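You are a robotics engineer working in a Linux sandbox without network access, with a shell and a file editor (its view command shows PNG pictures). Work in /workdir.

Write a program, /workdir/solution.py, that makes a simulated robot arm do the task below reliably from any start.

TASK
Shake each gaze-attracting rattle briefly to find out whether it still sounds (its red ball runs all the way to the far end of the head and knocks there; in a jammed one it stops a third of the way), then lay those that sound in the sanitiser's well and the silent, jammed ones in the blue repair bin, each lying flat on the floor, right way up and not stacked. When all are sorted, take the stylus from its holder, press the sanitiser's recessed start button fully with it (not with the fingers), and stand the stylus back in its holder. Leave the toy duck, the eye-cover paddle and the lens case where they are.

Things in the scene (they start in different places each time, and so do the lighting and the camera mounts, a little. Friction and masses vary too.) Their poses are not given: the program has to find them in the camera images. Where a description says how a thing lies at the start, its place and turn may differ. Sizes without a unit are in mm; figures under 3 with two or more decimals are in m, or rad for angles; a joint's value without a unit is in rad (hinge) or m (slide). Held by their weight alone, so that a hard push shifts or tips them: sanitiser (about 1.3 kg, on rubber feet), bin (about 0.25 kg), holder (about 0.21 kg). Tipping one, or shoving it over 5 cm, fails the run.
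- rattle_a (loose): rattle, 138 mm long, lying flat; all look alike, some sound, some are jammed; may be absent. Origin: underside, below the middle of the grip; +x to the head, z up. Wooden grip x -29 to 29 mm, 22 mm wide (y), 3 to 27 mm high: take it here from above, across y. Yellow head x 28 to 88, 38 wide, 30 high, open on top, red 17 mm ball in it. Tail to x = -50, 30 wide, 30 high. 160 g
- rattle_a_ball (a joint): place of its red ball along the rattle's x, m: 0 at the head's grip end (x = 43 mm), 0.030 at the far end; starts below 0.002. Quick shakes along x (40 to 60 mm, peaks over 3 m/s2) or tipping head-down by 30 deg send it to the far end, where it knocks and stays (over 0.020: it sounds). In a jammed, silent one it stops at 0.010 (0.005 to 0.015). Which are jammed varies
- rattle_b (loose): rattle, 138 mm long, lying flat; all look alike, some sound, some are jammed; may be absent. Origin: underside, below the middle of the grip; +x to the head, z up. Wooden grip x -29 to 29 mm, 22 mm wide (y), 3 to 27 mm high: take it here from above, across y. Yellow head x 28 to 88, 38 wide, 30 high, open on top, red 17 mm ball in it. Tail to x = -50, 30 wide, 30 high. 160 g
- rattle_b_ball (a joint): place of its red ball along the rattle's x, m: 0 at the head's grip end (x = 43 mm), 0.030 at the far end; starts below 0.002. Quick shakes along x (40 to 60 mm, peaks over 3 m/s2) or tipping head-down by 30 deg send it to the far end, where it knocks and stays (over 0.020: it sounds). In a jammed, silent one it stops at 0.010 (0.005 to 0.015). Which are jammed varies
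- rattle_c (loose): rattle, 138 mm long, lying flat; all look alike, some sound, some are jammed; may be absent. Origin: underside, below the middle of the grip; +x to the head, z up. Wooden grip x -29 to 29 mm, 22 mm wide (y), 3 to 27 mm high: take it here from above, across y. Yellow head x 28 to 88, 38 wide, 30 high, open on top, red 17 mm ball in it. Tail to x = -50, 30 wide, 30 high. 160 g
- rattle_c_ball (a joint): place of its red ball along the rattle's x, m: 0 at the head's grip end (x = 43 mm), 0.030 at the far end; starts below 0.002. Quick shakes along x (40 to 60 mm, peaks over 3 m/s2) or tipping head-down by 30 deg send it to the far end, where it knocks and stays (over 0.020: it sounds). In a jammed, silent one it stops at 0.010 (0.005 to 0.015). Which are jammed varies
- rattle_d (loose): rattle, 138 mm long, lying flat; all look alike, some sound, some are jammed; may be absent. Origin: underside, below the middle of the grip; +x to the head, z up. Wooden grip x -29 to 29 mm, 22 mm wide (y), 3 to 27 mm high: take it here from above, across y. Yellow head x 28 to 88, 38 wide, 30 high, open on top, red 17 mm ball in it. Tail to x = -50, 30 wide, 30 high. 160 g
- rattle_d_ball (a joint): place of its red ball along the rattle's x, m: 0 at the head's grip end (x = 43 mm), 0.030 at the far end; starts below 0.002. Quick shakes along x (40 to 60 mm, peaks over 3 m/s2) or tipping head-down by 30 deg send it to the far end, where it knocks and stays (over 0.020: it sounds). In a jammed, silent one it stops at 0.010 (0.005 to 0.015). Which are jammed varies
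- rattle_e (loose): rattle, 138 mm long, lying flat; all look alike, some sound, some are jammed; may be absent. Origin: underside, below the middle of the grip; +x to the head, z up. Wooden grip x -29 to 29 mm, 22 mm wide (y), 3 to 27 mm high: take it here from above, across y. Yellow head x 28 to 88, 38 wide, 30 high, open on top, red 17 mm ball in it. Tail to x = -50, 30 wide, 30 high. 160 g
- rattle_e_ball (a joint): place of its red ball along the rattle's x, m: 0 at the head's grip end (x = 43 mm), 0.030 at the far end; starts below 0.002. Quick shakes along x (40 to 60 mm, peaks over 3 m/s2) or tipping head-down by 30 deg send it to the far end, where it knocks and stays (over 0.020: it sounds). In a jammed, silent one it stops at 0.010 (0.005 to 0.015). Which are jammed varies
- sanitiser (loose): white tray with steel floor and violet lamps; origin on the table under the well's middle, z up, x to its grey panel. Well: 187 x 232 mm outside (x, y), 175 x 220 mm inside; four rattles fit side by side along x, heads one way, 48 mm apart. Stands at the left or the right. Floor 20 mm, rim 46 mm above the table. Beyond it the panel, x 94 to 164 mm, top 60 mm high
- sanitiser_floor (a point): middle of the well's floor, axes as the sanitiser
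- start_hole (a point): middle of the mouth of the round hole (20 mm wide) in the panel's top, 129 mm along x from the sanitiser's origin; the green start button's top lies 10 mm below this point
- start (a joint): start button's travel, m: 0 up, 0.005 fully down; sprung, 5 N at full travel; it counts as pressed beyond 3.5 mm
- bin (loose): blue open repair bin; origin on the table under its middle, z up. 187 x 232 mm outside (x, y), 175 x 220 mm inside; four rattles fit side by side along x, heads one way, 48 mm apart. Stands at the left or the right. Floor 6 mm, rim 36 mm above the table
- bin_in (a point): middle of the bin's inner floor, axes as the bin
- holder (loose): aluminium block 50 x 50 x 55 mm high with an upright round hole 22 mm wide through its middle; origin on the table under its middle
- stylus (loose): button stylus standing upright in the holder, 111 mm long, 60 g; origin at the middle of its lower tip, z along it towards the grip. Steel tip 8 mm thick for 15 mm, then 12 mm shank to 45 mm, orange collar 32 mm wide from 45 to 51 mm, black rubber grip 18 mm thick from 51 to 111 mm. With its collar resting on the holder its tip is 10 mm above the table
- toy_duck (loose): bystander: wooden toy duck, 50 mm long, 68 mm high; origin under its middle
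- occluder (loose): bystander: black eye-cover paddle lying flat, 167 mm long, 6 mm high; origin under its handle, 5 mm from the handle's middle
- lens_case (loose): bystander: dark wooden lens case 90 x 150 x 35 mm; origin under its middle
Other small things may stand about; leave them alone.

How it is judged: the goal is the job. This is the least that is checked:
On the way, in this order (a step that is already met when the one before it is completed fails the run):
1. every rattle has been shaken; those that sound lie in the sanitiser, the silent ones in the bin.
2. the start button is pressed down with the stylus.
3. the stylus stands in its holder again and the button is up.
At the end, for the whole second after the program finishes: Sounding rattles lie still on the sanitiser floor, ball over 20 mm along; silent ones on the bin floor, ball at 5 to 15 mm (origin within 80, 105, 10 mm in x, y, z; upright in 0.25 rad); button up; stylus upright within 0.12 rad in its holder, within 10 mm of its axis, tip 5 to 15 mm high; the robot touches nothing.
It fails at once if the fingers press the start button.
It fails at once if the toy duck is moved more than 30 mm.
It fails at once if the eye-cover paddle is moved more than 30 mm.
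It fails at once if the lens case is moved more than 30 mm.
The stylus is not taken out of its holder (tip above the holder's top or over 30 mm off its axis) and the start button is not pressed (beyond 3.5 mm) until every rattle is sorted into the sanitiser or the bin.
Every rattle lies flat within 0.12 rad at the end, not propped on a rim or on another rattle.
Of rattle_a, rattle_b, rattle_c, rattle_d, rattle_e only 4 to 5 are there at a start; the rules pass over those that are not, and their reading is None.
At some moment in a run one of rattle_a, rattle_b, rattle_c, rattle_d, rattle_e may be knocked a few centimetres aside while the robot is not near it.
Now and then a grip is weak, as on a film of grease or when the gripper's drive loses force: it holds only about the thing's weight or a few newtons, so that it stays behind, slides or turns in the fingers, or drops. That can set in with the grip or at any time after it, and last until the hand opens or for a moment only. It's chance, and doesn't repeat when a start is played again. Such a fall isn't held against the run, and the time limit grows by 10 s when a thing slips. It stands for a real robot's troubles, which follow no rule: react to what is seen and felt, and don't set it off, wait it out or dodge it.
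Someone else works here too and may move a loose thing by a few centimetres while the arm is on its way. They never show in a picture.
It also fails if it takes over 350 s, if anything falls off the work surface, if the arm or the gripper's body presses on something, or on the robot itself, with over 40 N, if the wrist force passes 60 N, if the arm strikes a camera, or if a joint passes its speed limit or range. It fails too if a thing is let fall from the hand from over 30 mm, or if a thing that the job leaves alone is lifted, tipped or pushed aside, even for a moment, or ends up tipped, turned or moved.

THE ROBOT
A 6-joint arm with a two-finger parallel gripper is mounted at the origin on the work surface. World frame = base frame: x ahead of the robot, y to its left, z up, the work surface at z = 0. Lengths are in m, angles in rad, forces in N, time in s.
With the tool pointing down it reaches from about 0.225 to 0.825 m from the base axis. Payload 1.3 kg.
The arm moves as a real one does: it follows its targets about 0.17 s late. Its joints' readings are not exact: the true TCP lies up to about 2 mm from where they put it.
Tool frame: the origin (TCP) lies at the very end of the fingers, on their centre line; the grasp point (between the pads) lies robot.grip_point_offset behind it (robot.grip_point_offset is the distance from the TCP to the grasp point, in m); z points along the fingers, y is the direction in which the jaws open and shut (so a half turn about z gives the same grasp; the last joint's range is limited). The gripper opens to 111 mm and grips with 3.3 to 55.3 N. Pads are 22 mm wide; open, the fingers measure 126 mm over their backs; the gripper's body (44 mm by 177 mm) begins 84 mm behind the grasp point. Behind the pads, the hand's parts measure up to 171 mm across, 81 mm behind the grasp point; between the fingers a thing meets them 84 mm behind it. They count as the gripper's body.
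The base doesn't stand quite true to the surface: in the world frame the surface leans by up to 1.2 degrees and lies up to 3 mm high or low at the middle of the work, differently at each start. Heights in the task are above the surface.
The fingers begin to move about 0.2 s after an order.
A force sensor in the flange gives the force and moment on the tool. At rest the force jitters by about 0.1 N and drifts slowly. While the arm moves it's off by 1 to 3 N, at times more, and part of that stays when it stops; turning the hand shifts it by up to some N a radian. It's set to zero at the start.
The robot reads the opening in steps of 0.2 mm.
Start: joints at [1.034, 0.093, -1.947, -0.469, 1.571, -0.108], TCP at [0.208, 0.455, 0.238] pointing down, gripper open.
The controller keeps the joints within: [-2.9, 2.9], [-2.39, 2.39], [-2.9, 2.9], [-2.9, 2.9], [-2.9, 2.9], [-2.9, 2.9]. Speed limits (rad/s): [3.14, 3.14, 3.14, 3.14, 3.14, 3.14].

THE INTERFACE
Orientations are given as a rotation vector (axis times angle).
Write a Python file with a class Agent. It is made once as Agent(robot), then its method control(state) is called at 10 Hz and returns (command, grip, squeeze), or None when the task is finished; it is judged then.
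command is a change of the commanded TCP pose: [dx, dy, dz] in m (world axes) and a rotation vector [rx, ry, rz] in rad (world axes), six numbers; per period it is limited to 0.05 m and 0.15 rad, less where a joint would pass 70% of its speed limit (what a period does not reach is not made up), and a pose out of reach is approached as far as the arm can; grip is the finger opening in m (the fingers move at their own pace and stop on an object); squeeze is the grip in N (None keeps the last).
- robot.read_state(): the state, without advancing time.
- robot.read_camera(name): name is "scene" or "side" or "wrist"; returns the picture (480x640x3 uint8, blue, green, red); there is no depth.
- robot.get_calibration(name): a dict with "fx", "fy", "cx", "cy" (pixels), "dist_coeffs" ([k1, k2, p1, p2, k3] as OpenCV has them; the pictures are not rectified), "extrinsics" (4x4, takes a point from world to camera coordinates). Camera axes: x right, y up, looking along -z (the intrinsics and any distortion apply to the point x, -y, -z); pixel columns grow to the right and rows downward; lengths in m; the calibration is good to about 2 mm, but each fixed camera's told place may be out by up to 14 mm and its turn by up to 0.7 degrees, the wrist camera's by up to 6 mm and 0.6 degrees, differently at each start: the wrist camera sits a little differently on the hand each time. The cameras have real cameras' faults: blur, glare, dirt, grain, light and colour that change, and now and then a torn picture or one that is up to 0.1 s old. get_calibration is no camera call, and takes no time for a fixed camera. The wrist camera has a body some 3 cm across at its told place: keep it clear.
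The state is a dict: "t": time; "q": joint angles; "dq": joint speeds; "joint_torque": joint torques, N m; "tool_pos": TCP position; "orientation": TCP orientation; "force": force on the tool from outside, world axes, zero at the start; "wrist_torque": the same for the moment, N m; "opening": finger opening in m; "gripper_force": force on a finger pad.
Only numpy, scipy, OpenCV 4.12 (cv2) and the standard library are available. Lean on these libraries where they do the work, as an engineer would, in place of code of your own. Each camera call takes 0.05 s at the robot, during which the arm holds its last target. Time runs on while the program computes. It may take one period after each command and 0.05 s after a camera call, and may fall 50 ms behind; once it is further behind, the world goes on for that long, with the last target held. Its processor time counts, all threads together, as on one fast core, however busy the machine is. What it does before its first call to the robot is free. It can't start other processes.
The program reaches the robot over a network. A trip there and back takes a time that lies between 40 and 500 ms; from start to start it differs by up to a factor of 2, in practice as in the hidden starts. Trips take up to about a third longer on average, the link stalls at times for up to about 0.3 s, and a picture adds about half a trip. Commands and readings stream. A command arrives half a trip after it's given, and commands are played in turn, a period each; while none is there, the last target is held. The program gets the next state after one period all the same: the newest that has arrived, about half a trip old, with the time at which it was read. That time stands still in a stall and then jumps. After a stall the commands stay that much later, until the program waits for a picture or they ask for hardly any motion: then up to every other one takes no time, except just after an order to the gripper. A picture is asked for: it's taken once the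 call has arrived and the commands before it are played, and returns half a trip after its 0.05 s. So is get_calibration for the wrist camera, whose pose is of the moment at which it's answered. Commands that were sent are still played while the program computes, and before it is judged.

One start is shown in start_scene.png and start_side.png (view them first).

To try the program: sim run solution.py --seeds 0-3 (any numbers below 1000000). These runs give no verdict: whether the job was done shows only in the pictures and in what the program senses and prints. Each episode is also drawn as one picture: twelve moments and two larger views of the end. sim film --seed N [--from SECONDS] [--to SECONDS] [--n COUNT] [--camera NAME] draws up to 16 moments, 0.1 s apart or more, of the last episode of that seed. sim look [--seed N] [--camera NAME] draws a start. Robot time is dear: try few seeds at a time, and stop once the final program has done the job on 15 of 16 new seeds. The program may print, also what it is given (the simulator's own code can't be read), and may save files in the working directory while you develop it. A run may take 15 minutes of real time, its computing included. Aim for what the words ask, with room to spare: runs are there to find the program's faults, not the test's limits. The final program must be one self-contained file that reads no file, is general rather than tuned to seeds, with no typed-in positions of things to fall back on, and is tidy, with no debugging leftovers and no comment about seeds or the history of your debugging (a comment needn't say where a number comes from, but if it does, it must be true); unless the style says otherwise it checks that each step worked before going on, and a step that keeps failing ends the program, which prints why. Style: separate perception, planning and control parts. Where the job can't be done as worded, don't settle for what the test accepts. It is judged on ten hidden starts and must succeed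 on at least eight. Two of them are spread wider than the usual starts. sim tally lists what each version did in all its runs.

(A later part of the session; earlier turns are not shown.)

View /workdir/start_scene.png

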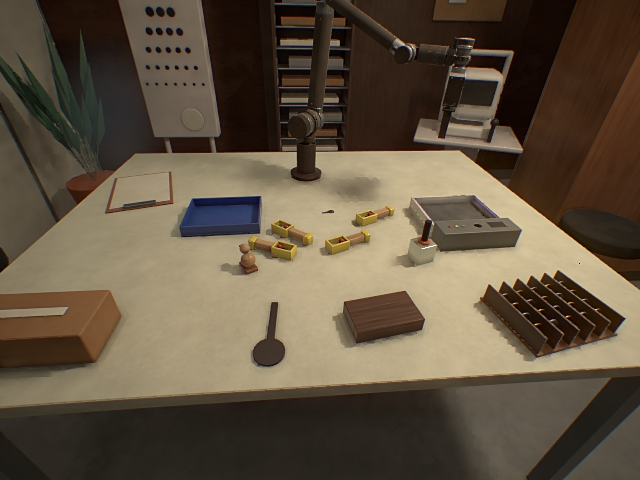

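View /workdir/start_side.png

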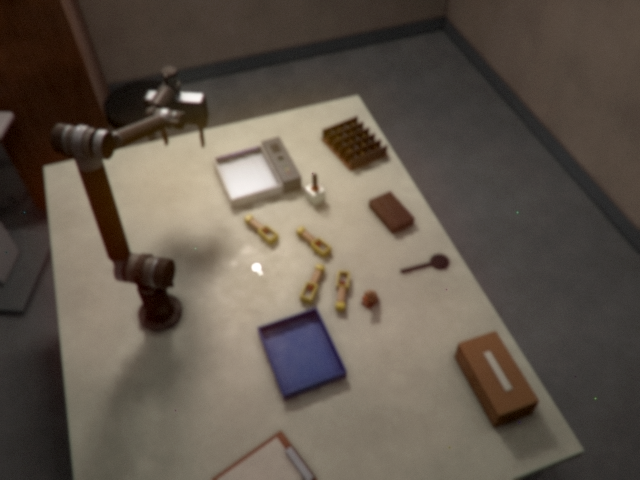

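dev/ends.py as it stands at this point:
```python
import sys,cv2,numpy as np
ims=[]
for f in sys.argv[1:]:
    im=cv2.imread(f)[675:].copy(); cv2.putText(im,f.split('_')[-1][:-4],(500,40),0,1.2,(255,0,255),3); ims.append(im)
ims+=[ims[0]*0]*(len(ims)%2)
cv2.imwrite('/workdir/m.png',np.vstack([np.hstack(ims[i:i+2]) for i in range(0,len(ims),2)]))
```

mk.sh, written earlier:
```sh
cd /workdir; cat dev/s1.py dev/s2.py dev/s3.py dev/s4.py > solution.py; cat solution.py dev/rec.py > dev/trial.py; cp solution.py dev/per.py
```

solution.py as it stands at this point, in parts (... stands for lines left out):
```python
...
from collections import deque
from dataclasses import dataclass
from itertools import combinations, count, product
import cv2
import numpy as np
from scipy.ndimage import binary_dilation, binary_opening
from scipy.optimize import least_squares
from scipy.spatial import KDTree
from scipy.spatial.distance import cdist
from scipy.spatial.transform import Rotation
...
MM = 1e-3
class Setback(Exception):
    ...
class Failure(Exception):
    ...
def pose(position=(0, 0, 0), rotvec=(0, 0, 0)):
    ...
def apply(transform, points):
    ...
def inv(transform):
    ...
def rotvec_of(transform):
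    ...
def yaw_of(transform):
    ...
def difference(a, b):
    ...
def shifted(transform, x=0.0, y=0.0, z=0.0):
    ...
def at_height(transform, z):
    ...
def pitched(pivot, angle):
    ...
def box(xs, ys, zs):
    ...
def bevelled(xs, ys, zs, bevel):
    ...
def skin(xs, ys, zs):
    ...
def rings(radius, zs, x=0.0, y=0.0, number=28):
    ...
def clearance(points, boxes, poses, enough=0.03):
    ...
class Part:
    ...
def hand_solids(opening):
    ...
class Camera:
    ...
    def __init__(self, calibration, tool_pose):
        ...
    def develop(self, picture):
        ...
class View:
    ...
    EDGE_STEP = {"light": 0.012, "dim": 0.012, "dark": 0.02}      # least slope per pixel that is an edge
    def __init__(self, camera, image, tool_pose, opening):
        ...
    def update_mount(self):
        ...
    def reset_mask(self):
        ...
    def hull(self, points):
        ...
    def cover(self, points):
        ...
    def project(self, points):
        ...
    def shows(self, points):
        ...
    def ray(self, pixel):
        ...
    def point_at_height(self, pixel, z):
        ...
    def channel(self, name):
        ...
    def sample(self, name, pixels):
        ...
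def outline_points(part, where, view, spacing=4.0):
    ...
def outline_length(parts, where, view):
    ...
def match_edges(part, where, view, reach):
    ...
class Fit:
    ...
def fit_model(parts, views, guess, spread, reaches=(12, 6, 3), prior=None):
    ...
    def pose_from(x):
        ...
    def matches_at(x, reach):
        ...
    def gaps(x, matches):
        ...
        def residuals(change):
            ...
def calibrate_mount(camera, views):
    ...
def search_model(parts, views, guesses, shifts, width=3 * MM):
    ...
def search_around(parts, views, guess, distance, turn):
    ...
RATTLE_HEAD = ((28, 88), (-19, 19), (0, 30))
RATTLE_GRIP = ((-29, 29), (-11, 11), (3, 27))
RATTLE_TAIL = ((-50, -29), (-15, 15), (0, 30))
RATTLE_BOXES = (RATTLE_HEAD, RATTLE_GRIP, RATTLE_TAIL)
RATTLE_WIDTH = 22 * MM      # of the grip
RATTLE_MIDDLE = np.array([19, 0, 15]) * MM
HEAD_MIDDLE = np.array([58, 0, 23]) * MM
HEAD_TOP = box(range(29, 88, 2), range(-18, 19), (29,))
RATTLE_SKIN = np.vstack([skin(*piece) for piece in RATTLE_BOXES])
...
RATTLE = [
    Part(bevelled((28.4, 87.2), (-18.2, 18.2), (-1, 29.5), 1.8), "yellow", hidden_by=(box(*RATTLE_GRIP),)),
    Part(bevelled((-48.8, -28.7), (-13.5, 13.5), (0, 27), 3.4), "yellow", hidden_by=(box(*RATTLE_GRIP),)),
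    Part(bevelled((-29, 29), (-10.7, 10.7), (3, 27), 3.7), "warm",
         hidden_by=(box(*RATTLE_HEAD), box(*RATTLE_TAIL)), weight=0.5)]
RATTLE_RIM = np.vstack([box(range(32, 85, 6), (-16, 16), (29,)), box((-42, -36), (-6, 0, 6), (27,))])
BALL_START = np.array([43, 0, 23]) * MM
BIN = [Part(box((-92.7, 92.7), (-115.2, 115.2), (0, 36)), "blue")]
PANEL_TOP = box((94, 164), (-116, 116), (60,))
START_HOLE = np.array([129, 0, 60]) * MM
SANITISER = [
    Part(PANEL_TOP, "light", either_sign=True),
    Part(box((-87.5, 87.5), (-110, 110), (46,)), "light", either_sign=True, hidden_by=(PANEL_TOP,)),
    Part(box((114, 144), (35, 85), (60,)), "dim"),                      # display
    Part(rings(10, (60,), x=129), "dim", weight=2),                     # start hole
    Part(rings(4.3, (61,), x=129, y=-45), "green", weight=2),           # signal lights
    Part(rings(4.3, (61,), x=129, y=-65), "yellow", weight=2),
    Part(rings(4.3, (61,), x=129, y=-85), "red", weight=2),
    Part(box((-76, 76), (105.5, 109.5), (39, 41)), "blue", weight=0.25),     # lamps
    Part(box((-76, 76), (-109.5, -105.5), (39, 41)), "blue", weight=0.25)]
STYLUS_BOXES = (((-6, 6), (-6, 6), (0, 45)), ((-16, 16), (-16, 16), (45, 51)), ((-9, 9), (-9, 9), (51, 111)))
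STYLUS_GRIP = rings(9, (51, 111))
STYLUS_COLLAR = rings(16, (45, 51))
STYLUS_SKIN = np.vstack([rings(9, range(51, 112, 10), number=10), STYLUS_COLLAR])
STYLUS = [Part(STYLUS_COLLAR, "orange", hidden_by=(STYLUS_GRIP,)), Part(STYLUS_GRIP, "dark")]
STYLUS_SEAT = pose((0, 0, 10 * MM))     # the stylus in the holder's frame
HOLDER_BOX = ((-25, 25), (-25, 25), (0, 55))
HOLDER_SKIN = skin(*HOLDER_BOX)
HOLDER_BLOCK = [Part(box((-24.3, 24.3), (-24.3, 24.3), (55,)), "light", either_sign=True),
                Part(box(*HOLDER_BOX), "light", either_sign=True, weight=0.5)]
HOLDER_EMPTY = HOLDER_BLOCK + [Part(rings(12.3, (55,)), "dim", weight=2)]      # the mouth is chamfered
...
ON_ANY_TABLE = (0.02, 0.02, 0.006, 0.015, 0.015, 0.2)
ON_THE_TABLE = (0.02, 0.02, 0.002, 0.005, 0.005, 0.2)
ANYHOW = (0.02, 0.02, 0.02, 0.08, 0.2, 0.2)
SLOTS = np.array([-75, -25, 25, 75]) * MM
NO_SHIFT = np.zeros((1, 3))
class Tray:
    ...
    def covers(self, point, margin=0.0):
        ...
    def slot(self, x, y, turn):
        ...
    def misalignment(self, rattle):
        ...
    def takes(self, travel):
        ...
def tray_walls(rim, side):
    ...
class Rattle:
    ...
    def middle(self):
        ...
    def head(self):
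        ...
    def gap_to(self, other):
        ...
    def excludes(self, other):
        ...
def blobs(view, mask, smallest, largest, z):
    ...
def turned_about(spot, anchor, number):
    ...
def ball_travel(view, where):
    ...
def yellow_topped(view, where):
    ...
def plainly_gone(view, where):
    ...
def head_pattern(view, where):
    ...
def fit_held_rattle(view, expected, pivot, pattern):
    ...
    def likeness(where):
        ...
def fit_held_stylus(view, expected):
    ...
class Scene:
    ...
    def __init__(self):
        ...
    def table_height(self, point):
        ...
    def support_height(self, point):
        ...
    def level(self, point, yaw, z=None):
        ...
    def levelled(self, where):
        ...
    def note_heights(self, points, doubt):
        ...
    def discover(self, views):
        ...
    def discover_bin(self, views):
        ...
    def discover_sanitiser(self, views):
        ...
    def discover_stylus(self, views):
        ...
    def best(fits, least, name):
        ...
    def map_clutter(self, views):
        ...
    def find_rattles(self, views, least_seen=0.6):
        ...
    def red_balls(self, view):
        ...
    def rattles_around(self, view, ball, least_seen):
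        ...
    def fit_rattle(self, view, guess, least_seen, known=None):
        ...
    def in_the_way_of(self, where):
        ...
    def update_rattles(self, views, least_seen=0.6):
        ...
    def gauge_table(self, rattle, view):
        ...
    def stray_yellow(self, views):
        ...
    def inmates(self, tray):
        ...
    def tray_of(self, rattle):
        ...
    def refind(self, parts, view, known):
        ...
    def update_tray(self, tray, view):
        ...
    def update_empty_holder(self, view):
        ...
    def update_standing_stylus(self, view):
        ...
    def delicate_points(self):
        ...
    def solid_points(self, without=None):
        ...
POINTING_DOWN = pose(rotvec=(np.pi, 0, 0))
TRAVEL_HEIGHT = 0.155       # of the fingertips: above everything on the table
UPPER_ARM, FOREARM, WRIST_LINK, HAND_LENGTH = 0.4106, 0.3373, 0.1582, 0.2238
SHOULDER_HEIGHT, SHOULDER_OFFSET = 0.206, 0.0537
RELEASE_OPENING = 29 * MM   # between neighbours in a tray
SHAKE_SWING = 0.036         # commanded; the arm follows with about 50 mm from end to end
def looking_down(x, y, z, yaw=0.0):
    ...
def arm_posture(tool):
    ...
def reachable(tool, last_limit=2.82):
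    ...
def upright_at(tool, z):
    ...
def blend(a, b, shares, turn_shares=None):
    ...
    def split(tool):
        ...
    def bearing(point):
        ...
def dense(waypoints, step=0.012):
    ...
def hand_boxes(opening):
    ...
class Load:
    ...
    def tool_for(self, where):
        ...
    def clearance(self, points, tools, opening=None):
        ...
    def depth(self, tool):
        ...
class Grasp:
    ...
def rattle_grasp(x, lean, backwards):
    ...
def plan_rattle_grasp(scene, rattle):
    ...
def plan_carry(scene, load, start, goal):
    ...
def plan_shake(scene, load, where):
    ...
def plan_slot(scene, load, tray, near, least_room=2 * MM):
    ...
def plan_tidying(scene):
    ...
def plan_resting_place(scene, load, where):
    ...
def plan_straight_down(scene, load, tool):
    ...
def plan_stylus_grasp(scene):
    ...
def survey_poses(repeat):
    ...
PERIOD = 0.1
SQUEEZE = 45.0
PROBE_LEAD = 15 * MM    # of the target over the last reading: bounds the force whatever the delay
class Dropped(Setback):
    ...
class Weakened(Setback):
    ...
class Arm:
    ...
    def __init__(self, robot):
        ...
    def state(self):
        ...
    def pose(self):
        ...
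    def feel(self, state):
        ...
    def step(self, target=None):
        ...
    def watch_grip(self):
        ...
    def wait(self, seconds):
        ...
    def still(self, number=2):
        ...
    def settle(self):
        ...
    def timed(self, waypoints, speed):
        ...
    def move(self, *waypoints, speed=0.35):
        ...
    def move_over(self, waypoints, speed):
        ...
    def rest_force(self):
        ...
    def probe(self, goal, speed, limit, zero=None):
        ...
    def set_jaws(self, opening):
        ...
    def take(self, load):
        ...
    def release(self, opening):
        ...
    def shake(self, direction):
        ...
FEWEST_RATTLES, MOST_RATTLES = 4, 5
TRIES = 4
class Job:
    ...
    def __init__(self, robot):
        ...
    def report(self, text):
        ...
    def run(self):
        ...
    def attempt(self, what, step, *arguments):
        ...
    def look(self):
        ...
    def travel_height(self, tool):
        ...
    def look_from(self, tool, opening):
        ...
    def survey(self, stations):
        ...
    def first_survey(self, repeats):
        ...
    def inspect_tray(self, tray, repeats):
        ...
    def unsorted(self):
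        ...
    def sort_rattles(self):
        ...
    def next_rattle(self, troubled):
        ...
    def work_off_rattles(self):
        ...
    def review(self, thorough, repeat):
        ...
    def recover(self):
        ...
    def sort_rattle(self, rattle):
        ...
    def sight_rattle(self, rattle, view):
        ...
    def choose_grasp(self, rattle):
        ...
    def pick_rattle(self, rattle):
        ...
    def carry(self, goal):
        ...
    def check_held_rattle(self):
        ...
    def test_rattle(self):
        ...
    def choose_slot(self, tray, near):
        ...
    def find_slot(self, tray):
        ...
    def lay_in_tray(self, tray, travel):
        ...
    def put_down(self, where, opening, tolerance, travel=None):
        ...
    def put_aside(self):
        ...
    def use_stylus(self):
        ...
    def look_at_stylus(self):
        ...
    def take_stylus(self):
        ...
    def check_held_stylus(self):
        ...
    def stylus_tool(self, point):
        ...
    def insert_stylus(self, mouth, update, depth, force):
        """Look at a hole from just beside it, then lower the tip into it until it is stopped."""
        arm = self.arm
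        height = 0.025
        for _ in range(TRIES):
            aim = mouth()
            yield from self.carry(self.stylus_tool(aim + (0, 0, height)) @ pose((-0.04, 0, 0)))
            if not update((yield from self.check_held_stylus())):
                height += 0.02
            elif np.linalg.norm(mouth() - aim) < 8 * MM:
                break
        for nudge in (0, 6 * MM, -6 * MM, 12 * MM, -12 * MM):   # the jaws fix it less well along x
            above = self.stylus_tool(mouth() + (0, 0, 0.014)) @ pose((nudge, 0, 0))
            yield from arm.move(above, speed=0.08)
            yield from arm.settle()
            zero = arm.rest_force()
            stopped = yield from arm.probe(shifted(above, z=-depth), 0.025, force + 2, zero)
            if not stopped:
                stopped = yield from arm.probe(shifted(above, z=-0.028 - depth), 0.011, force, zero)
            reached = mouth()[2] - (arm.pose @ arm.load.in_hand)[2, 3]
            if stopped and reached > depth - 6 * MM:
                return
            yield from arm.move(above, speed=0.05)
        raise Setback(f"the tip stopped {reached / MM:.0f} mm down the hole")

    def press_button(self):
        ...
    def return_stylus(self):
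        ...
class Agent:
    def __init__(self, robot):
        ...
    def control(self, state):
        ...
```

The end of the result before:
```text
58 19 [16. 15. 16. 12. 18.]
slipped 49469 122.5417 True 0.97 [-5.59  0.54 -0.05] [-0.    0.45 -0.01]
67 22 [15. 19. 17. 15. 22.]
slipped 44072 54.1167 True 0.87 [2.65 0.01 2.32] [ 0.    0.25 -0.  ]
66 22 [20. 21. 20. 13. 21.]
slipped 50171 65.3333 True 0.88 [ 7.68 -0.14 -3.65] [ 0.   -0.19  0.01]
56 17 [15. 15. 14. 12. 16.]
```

```bash
cd /workdir; sed -i 's/reached > depth - 6 \* MM/reached > depth - 7.5 * MM/' dev/s4.py; sh dev/mk.sh; awk 'length>110' solution.py; md5sum solution.py; sim run solution.py --seeds 102,200,201,202 > f2.txt; cut -c1-220 f2.txt;  python3 dev/ends.py $(grep -o '/workdir/pics/film.*png' f2.txt)
```

View /workdir/m.png

```text
3d10f288a35d2bd5d36bd1032f5c27a9  solution.py
seed 102: ran (199.01 s, 9.9 s of it while the program computed)
  peaks (forces smoothed over 0.04 s; joint_speed as a share of its limit): {'wrist_N': 18.61, 'joint_speed': 0.44}; upsets: ['rattle_c knocked at 11.5 s', 'rattle_a was moved 26 mm at 18.7 s']
  printed:
      14.2 s  found 5 rattles
      28.3 s  ball at 30 mm: this one goes into the sanitiser
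      51.1 s  ball at 30 mm: this one goes into the sanitiser
      79.8 s  ball at 11 mm: this one goes into the bin
     108.5 s  ball at 11 mm: this one goes into the bin
     140.8 s  ball at 10 mm: this one goes into the bin
     164.5 s  all 5 rattles are sorted
     183.2 s  start button pressed
     197.6 s  done
seed 200: ran (185.15 s, 9.33 s of it while the program computed)
  peaks (forces smoothed over 0.04 s; joint_speed as a share of its limit): {'wrist_N': 10.78, 'joint_speed': 0.43}
  printed:
      12.2 s  found 4 rattles
      26.3 s  ball at 30 mm: this one goes into the sanitiser
      53.9 s  ball at 11 mm: this one goes into the bin
      87.1 s  sorting a rattle: the ball's place is not clear
     102.4 s  ball at 30 mm: this one goes into the sanitiser
     129.0 s  ball at 30 mm: this one goes into the sanitiser
     152.1 s  all 4 rattles are sorted
     170.0 s  start button pressed
     183.8 s  done
seed 201: ran (203.26 s, 10.15 s of it while the program computed)
  peaks (forces smoothed over 0.04 s; joint_speed as a share of its limit): {'wrist_N': 11.19, 'joint_speed': 0.44}; upsets: ['rattle_c knocked at 11.5 s']
  printed:
      15.0 s  found 5 rattles
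      25.9 s  sorting a rattle: the grip has weakened to 6 N
      27.6 s  recovering: it slipped out of the fingers
      43.0 s  ball at 10 mm: this one goes into the bin
      70.9 s  ball at 11 mm: this one goes into the bin
      97.1 s  ball at 10 mm: this one goes into the bin
     122.5 s  ball at 30 mm: this one goes into the sanitiser
     143.7 s  ball at 30 mm: this one goes into the sanitiser
     167.8 s  all 5 rattles are sorted
     187.6 s  start button pressed
     201.9 s  done
seed 202: ran (170.47 s, 7.82 s of it while the program computed)
  peaks (forces smoothed over 0.04 s; joint_speed as a share of its limit): {'wrist_N': 17.0, 'joint_speed': 0.39}; upsets: ['rattle_a knocked at 36.0 s']
  printed:
      13.0 s  found 4 rattles
      29.1 s  ball at 12 mm: this one goes into the bin
      53.4 s  ball at 11 mm: this one goes into the bin
      77.0 s  ball at 31 mm: this one goes into the sanitiser
     105.8 s  ball at 30 mm: this one goes into the sanitiser
     131.9 s  all 4 rattles are sorted
     151.7 s  start button pressed
     169.1 s  done
seed 102 drawn, picture: /workdir/pics/film_40_102.png
seed 200 drawn, picture: /workdir/pics/film_40_200.png
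seed 201 drawn, picture: /workdir/pics/film_40_201.png
seed 202 drawn, picture: /workdir/pics/film_40_202.png
4 run
```

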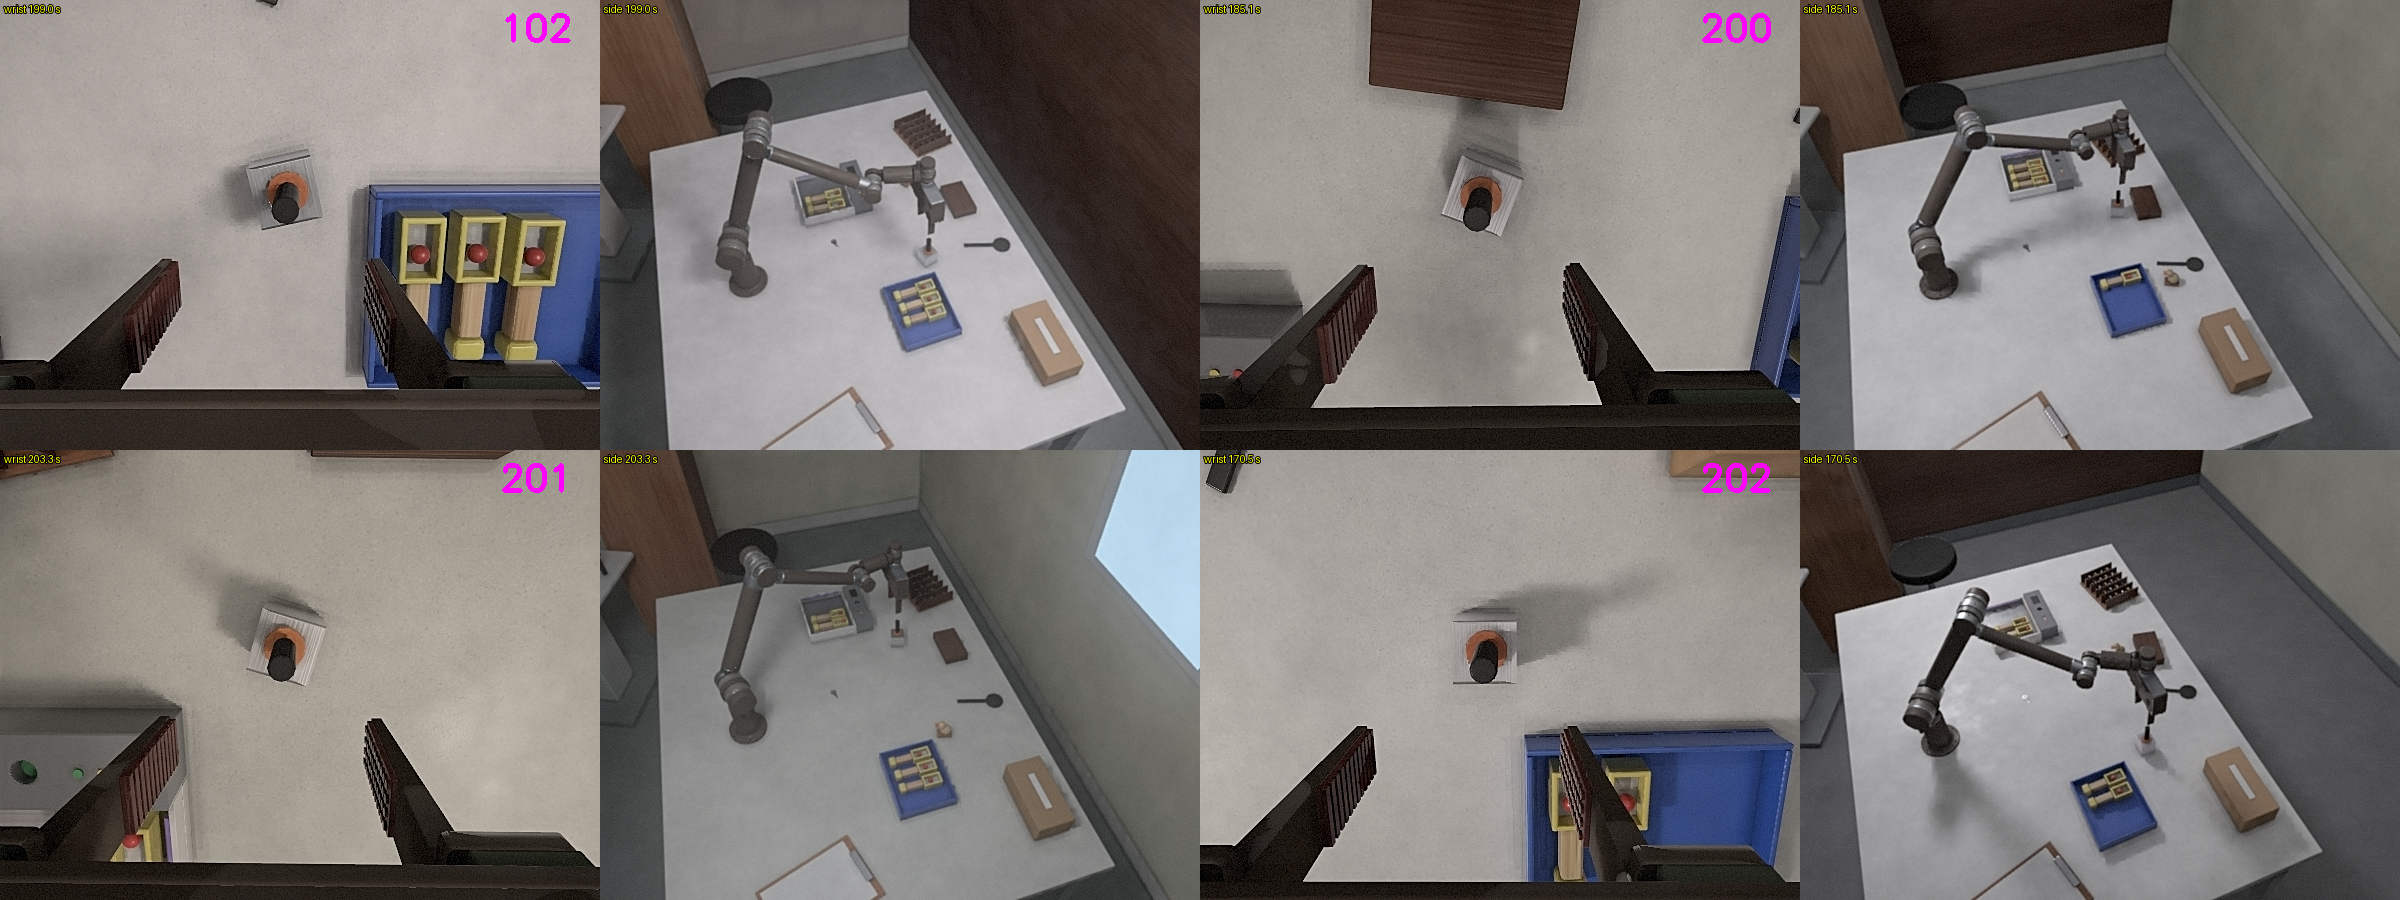

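```bash
cd /workdir; sim film --seed 200 --from 73 --to 103 --n 16 --camera wrist
```

```text
picture: /workdir/pics/part_1_200.png
```

View /workdir/pics/part_1_200.png

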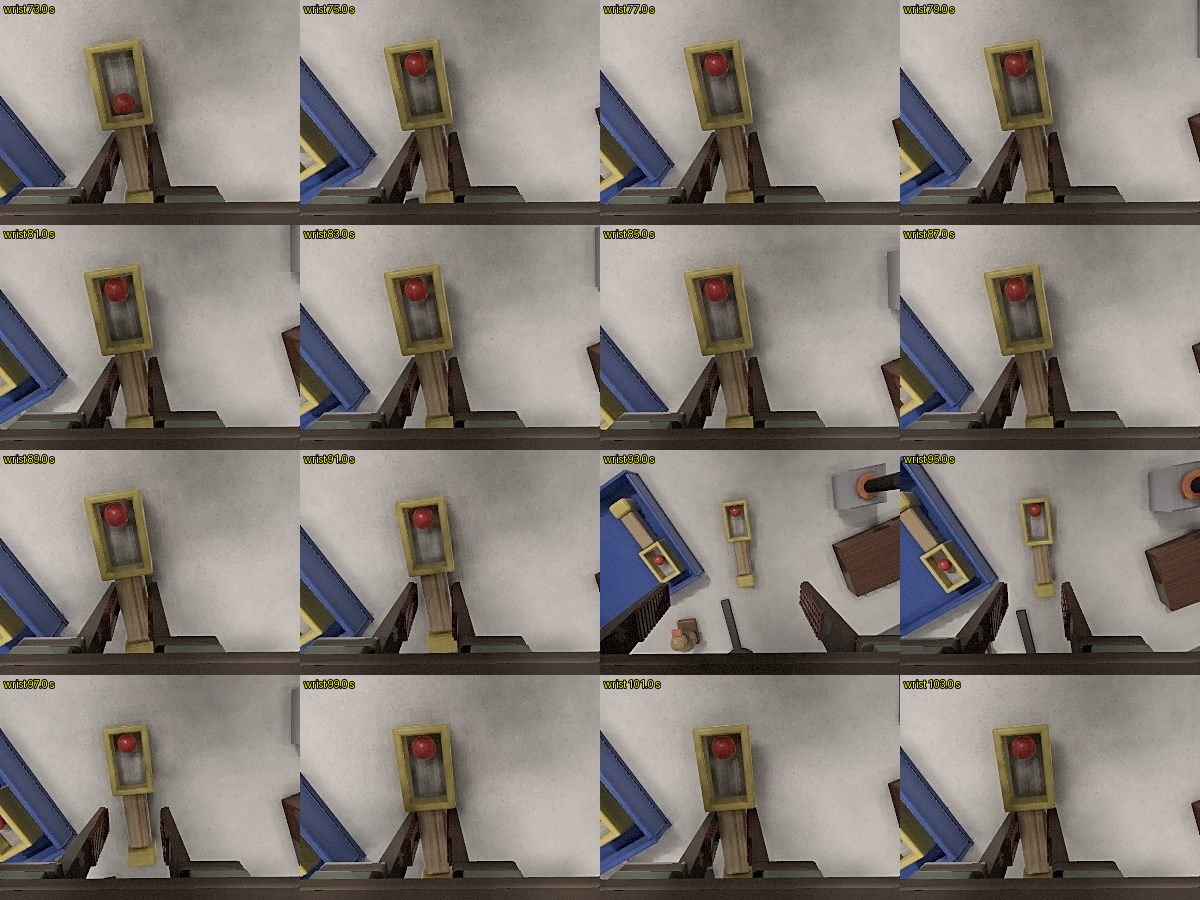

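```bash
cd /workdir; sim run solution.py --seeds 203-206 > f3.txt; cut -c1-220 f3.txt;  python3 dev/ends.py $(grep -o '/workdir/pics/film.*png' f3.txt)
```

View /workdir/m.png

```text
seed 203: ran (204.09 s, 11.65 s of it while the program computed)
  peaks (forces smoothed over 0.04 s; joint_speed as a share of its limit): {'wrist_N': 13.98, 'joint_speed': 0.44}; upsets: ['rattle_e knocked at 15.7 s', 'rattle_a was moved 23 mm at 16.9 s']
  printed:
      12.8 s  found 5 rattles
      27.6 s  ball at 30 mm: this one goes into the sanitiser
      53.9 s  ball at 34 mm: this one goes into the sanitiser
      73.4 s  sorting a rattle: the rattle is not where it was
      90.4 s  ball at 10 mm: this one goes into the bin
     117.2 s  ball at 10 mm: this one goes into the bin
     147.3 s  ball at 10 mm: this one goes into the bin
     171.4 s  all 5 rattles are sorted
     189.2 s  start button pressed
     202.7 s  done
seed 204: ran (163.0 s, 7.82 s of it while the program computed)
  peaks (forces smoothed over 0.04 s; joint_speed as a share of its limit): {'wrist_N': 13.57, 'joint_speed': 0.44}; upsets: ['rattle_a knocked at 29.8 s']
  printed:
      15.0 s  found 4 rattles
      27.6 s  ball at 31 mm: this one goes into the sanitiser
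      51.8 s  ball at 31 mm: this one goes into the sanitiser
      81.8 s  ball at 10 mm: this one goes into the bin
     108.7 s  ball at 10 mm: this one goes into the bin
     129.7 s  all 4 rattles are sorted
     147.4 s  start button pressed
     161.6 s  done
seed 205: ran (221.2 s, 10.86 s of it while the program computed)
  peaks (forces smoothed over 0.04 s; joint_speed as a share of its limit): {'wrist_N': 21.07, 'joint_speed': 0.44}; upsets: ['rattle_a knocked at 14.3 s', 'rattle_a was moved 21 mm at 16.6 s']
  printed:
      12.6 s  found 5 rattles
      22.6 s  sorting a rattle: the grip has weakened to 15 N
      39.7 s  ball at 31 mm: this one goes into the sanitiser
      64.0 s  ball at 30 mm: this one goes into the sanitiser
      89.0 s  the rattle has shifted in the fingers
      89.0 s  sorting a rattle: it has slipped in the fingers
     104.5 s  ball at 30 mm: this one goes into the sanitiser
     133.0 s  ball at 11 mm: this one goes into the bin
     158.1 s  ball at 30 mm: this one goes into the sanitiser
     183.2 s  all 5 rattles are sorted
     204.2 s  start button pressed
     219.8 s  done
seed 206: ran (197.67 s, 11.92 s of it while the program computed)
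  peaks (forces smoothed over 0.04 s; joint_speed as a share of its limit): {'wrist_N': 10.96, 'joint_speed': 0.44}; upsets: ['rattle_a was moved 22 mm at 31.6 s', 'rattle_c knocked at 63.9 s']
  printed:
      12.9 s  found 5 rattles
      29.8 s  ball at 11 mm: this one goes into the bin
      55.2 s  ball at 31 mm: this one goes into the sanitiser
      79.8 s  ball at 30 mm: this one goes into the sanitiser
     111.9 s  ball at 11 mm: this one goes into the bin
     139.4 s  ball at 30 mm: this one goes into the sanitiser
     162.8 s  all 5 rattles are sorted
     181.7 s  start button pressed
     196.2 s  done
seed 203 drawn, picture: /workdir/pics/film_44_203.png
seed 204 drawn, picture: /workdir/pics/film_44_204.png
seed 205 drawn, picture: /workdir/pics/film_44_205.png
seed 206 drawn, picture: /workdir/pics/film_44_206.png
4 run
```

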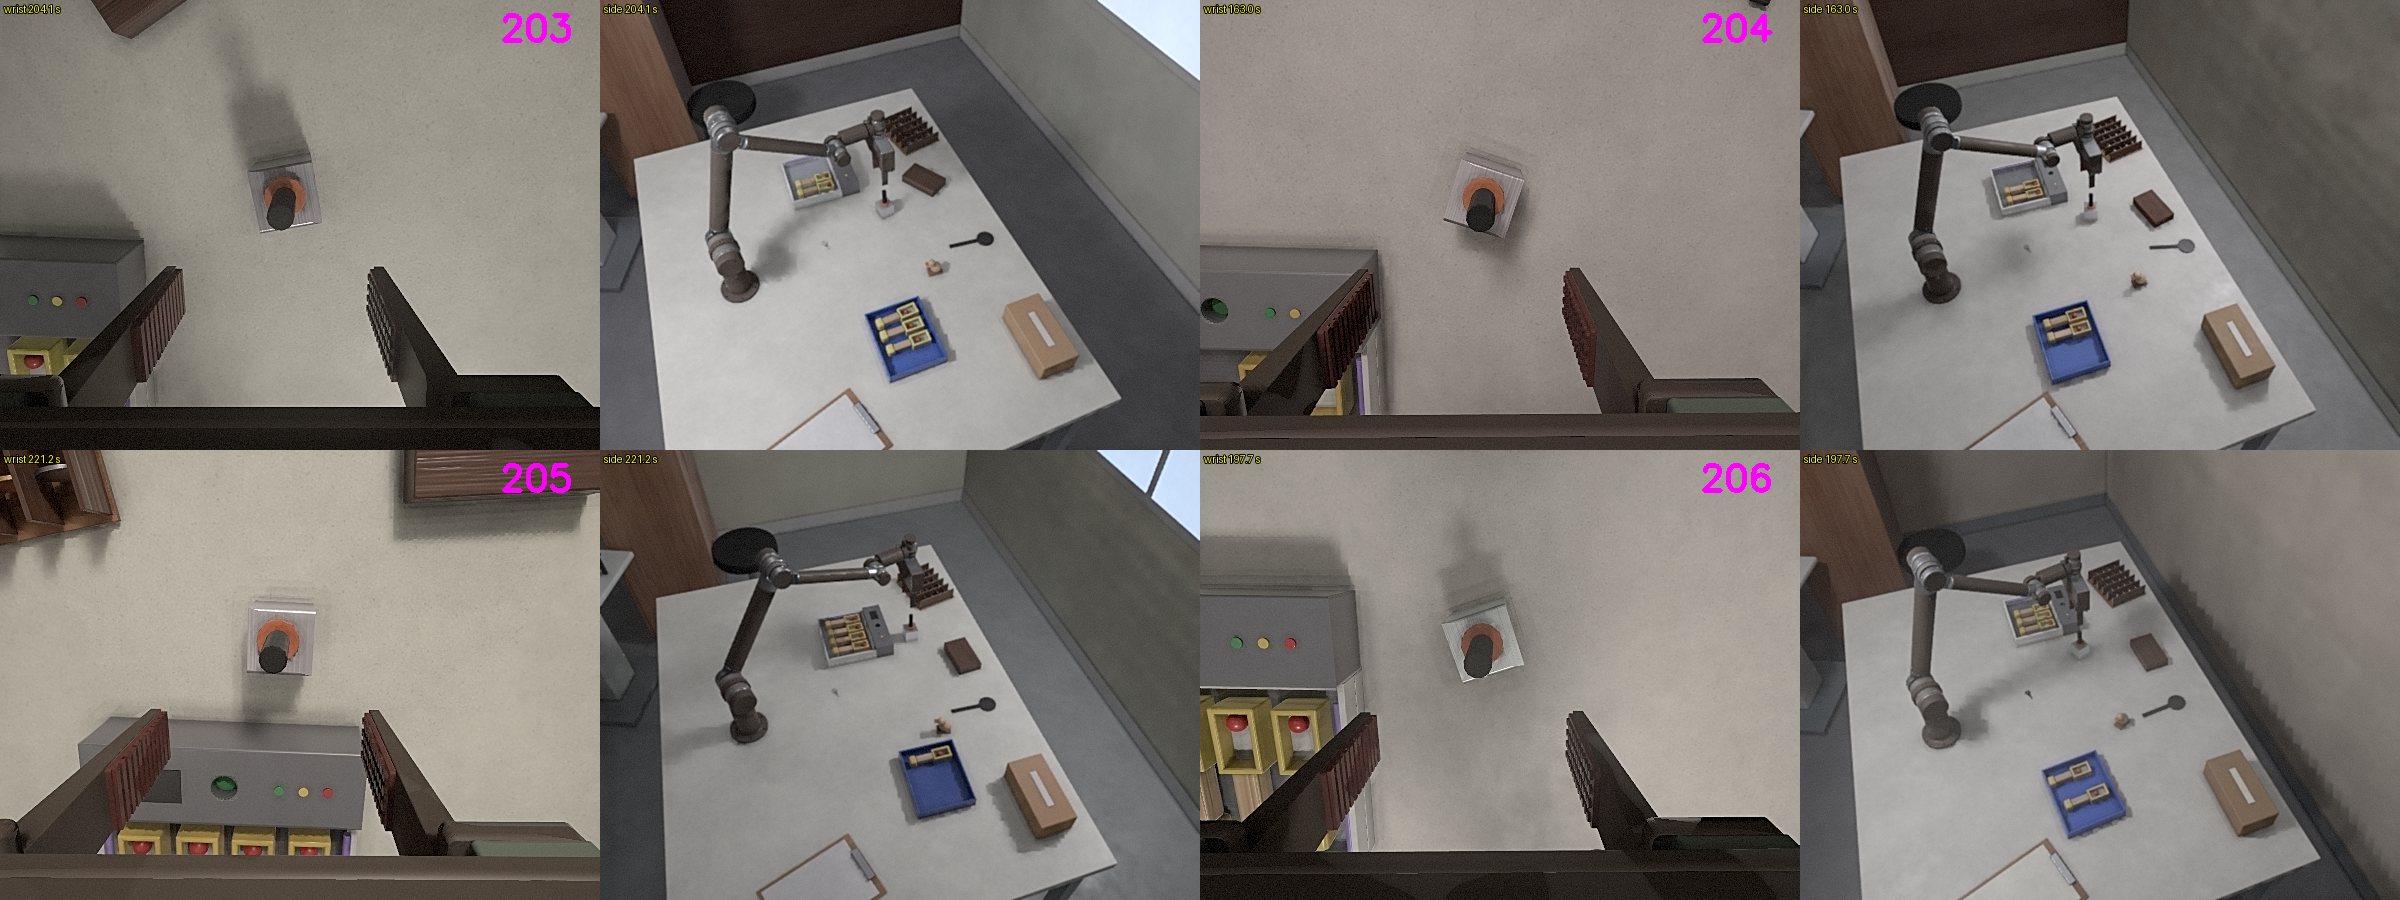

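```bash
cd /workdir; sim run solution.py --seeds 207-210 > f4.txt; cut -c1-220 f4.txt;  python3 dev/ends.py $(grep -o '/workdir/pics/film.*png' f4.txt)
```

View /workdir/m.png

```text
seed 207: ran (190.12 s, 10.03 s of it while the program computed)
  peaks (forces smoothed over 0.04 s; joint_speed as a share of its limit): {'wrist_N': 11.29, 'joint_speed': 0.44}; upsets: ['rattle_a was moved 16 mm at 18.7 s', 'rattle_c knocked at 49.1 s']
  printed:
      14.4 s  found 4 rattles
      28.1 s  ball at 31 mm: this one goes into the sanitiser
      52.7 s  ball at 30 mm: this one goes into the sanitiser
      81.6 s  ball at 30 mm: this one goes into the sanitiser
     108.0 s  ball at 30 mm: this one goes into the sanitiser
     131.7 s  4 rattles in sight, 1 unsorted, 0 unexplained yellow patches
     134.4 s  sorting a rattle: the rattle is not where it was
     153.1 s  all 4 rattles are sorted
     172.9 s  start button pressed
     188.7 s  done
seed 208: ran (205.48 s, 10.16 s of it while the program computed)
  peaks (forces smoothed over 0.04 s; joint_speed as a share of its limit): {'wrist_N': 12.29, 'joint_speed': 0.44}; upsets: ['rattle_a knocked at 33.4 s']
  printed:
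      16.8 s  found 5 rattles
      35.9 s  ball at 11 mm: this one goes into the bin
      66.9 s  ball at 11 mm: this one goes into the bin
      93.3 s  ball at 30 mm: this one goes into the sanitiser
     117.5 s  ball at 30 mm: this one goes into the sanitiser
     145.0 s  ball at 30 mm: this one goes into the sanitiser
     168.9 s  all 5 rattles are sorted
     187.8 s  start button pressed
     204.1 s  done
seed 209: ran (193.45 s, 9.28 s of it while the program computed)
  peaks (forces smoothed over 0.04 s; joint_speed as a share of its limit): {'wrist_N': 11.1, 'joint_speed': 0.43}
  printed:
      13.0 s  found 5 rattles
      27.8 s  ball at 30 mm: this one goes into the sanitiser
      52.8 s  ball at 30 mm: this one goes into the sanitiser
      81.6 s  ball at 10 mm: this one goes into the bin
     109.6 s  ball at 11 mm: this one goes into the bin
     135.1 s  ball at 31 mm: this one goes into the sanitiser
     158.4 s  all 5 rattles are sorted
     178.2 s  start button pressed
     192.0 s  done
seed 210: ran (212.73 s, 11.17 s of it while the program computed)
  peaks (forces smoothed over 0.04 s; joint_speed as a share of its limit): {'wrist_N': 10.96, 'joint_speed': 0.44}; upsets: ['rattle_a was moved 23 mm at 18.6 s', 'rattle_b knocked at 68.5 s']
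  printed:
      13.4 s  found 4 rattles
      28.8 s  ball at 28 mm: this one goes into the sanitiser
      54.1 s  ball at 30 mm: this one goes into the sanitiser
      75.6 s  sorting a rattle: the grip has weakened to 24 N
      96.7 s  ball at 11 mm: this one goes into the bin
     122.0 s  ball at 31 mm: this one goes into the sanitiser
     147.0 s  4 rattles in sight, 1 unsorted, 0 unexplained yellow patches
     150.4 s  sorting a rattle: the rattle is not where it was
     170.8 s  all 4 rattles are sorted
     180.6 s  using the stylus: the grip has weakened to 2 N
     197.5 s  start button pressed
     211.3 s  done
seed 207 drawn, picture: /workdir/pics/film_48_207.png
seed 208 drawn, picture: /workdir/pics/film_48_208.png
seed 209 drawn, picture: /workdir/pics/film_48_209.png
seed 210 drawn, picture: /workdir/pics/film_48_210.png
4 run
```

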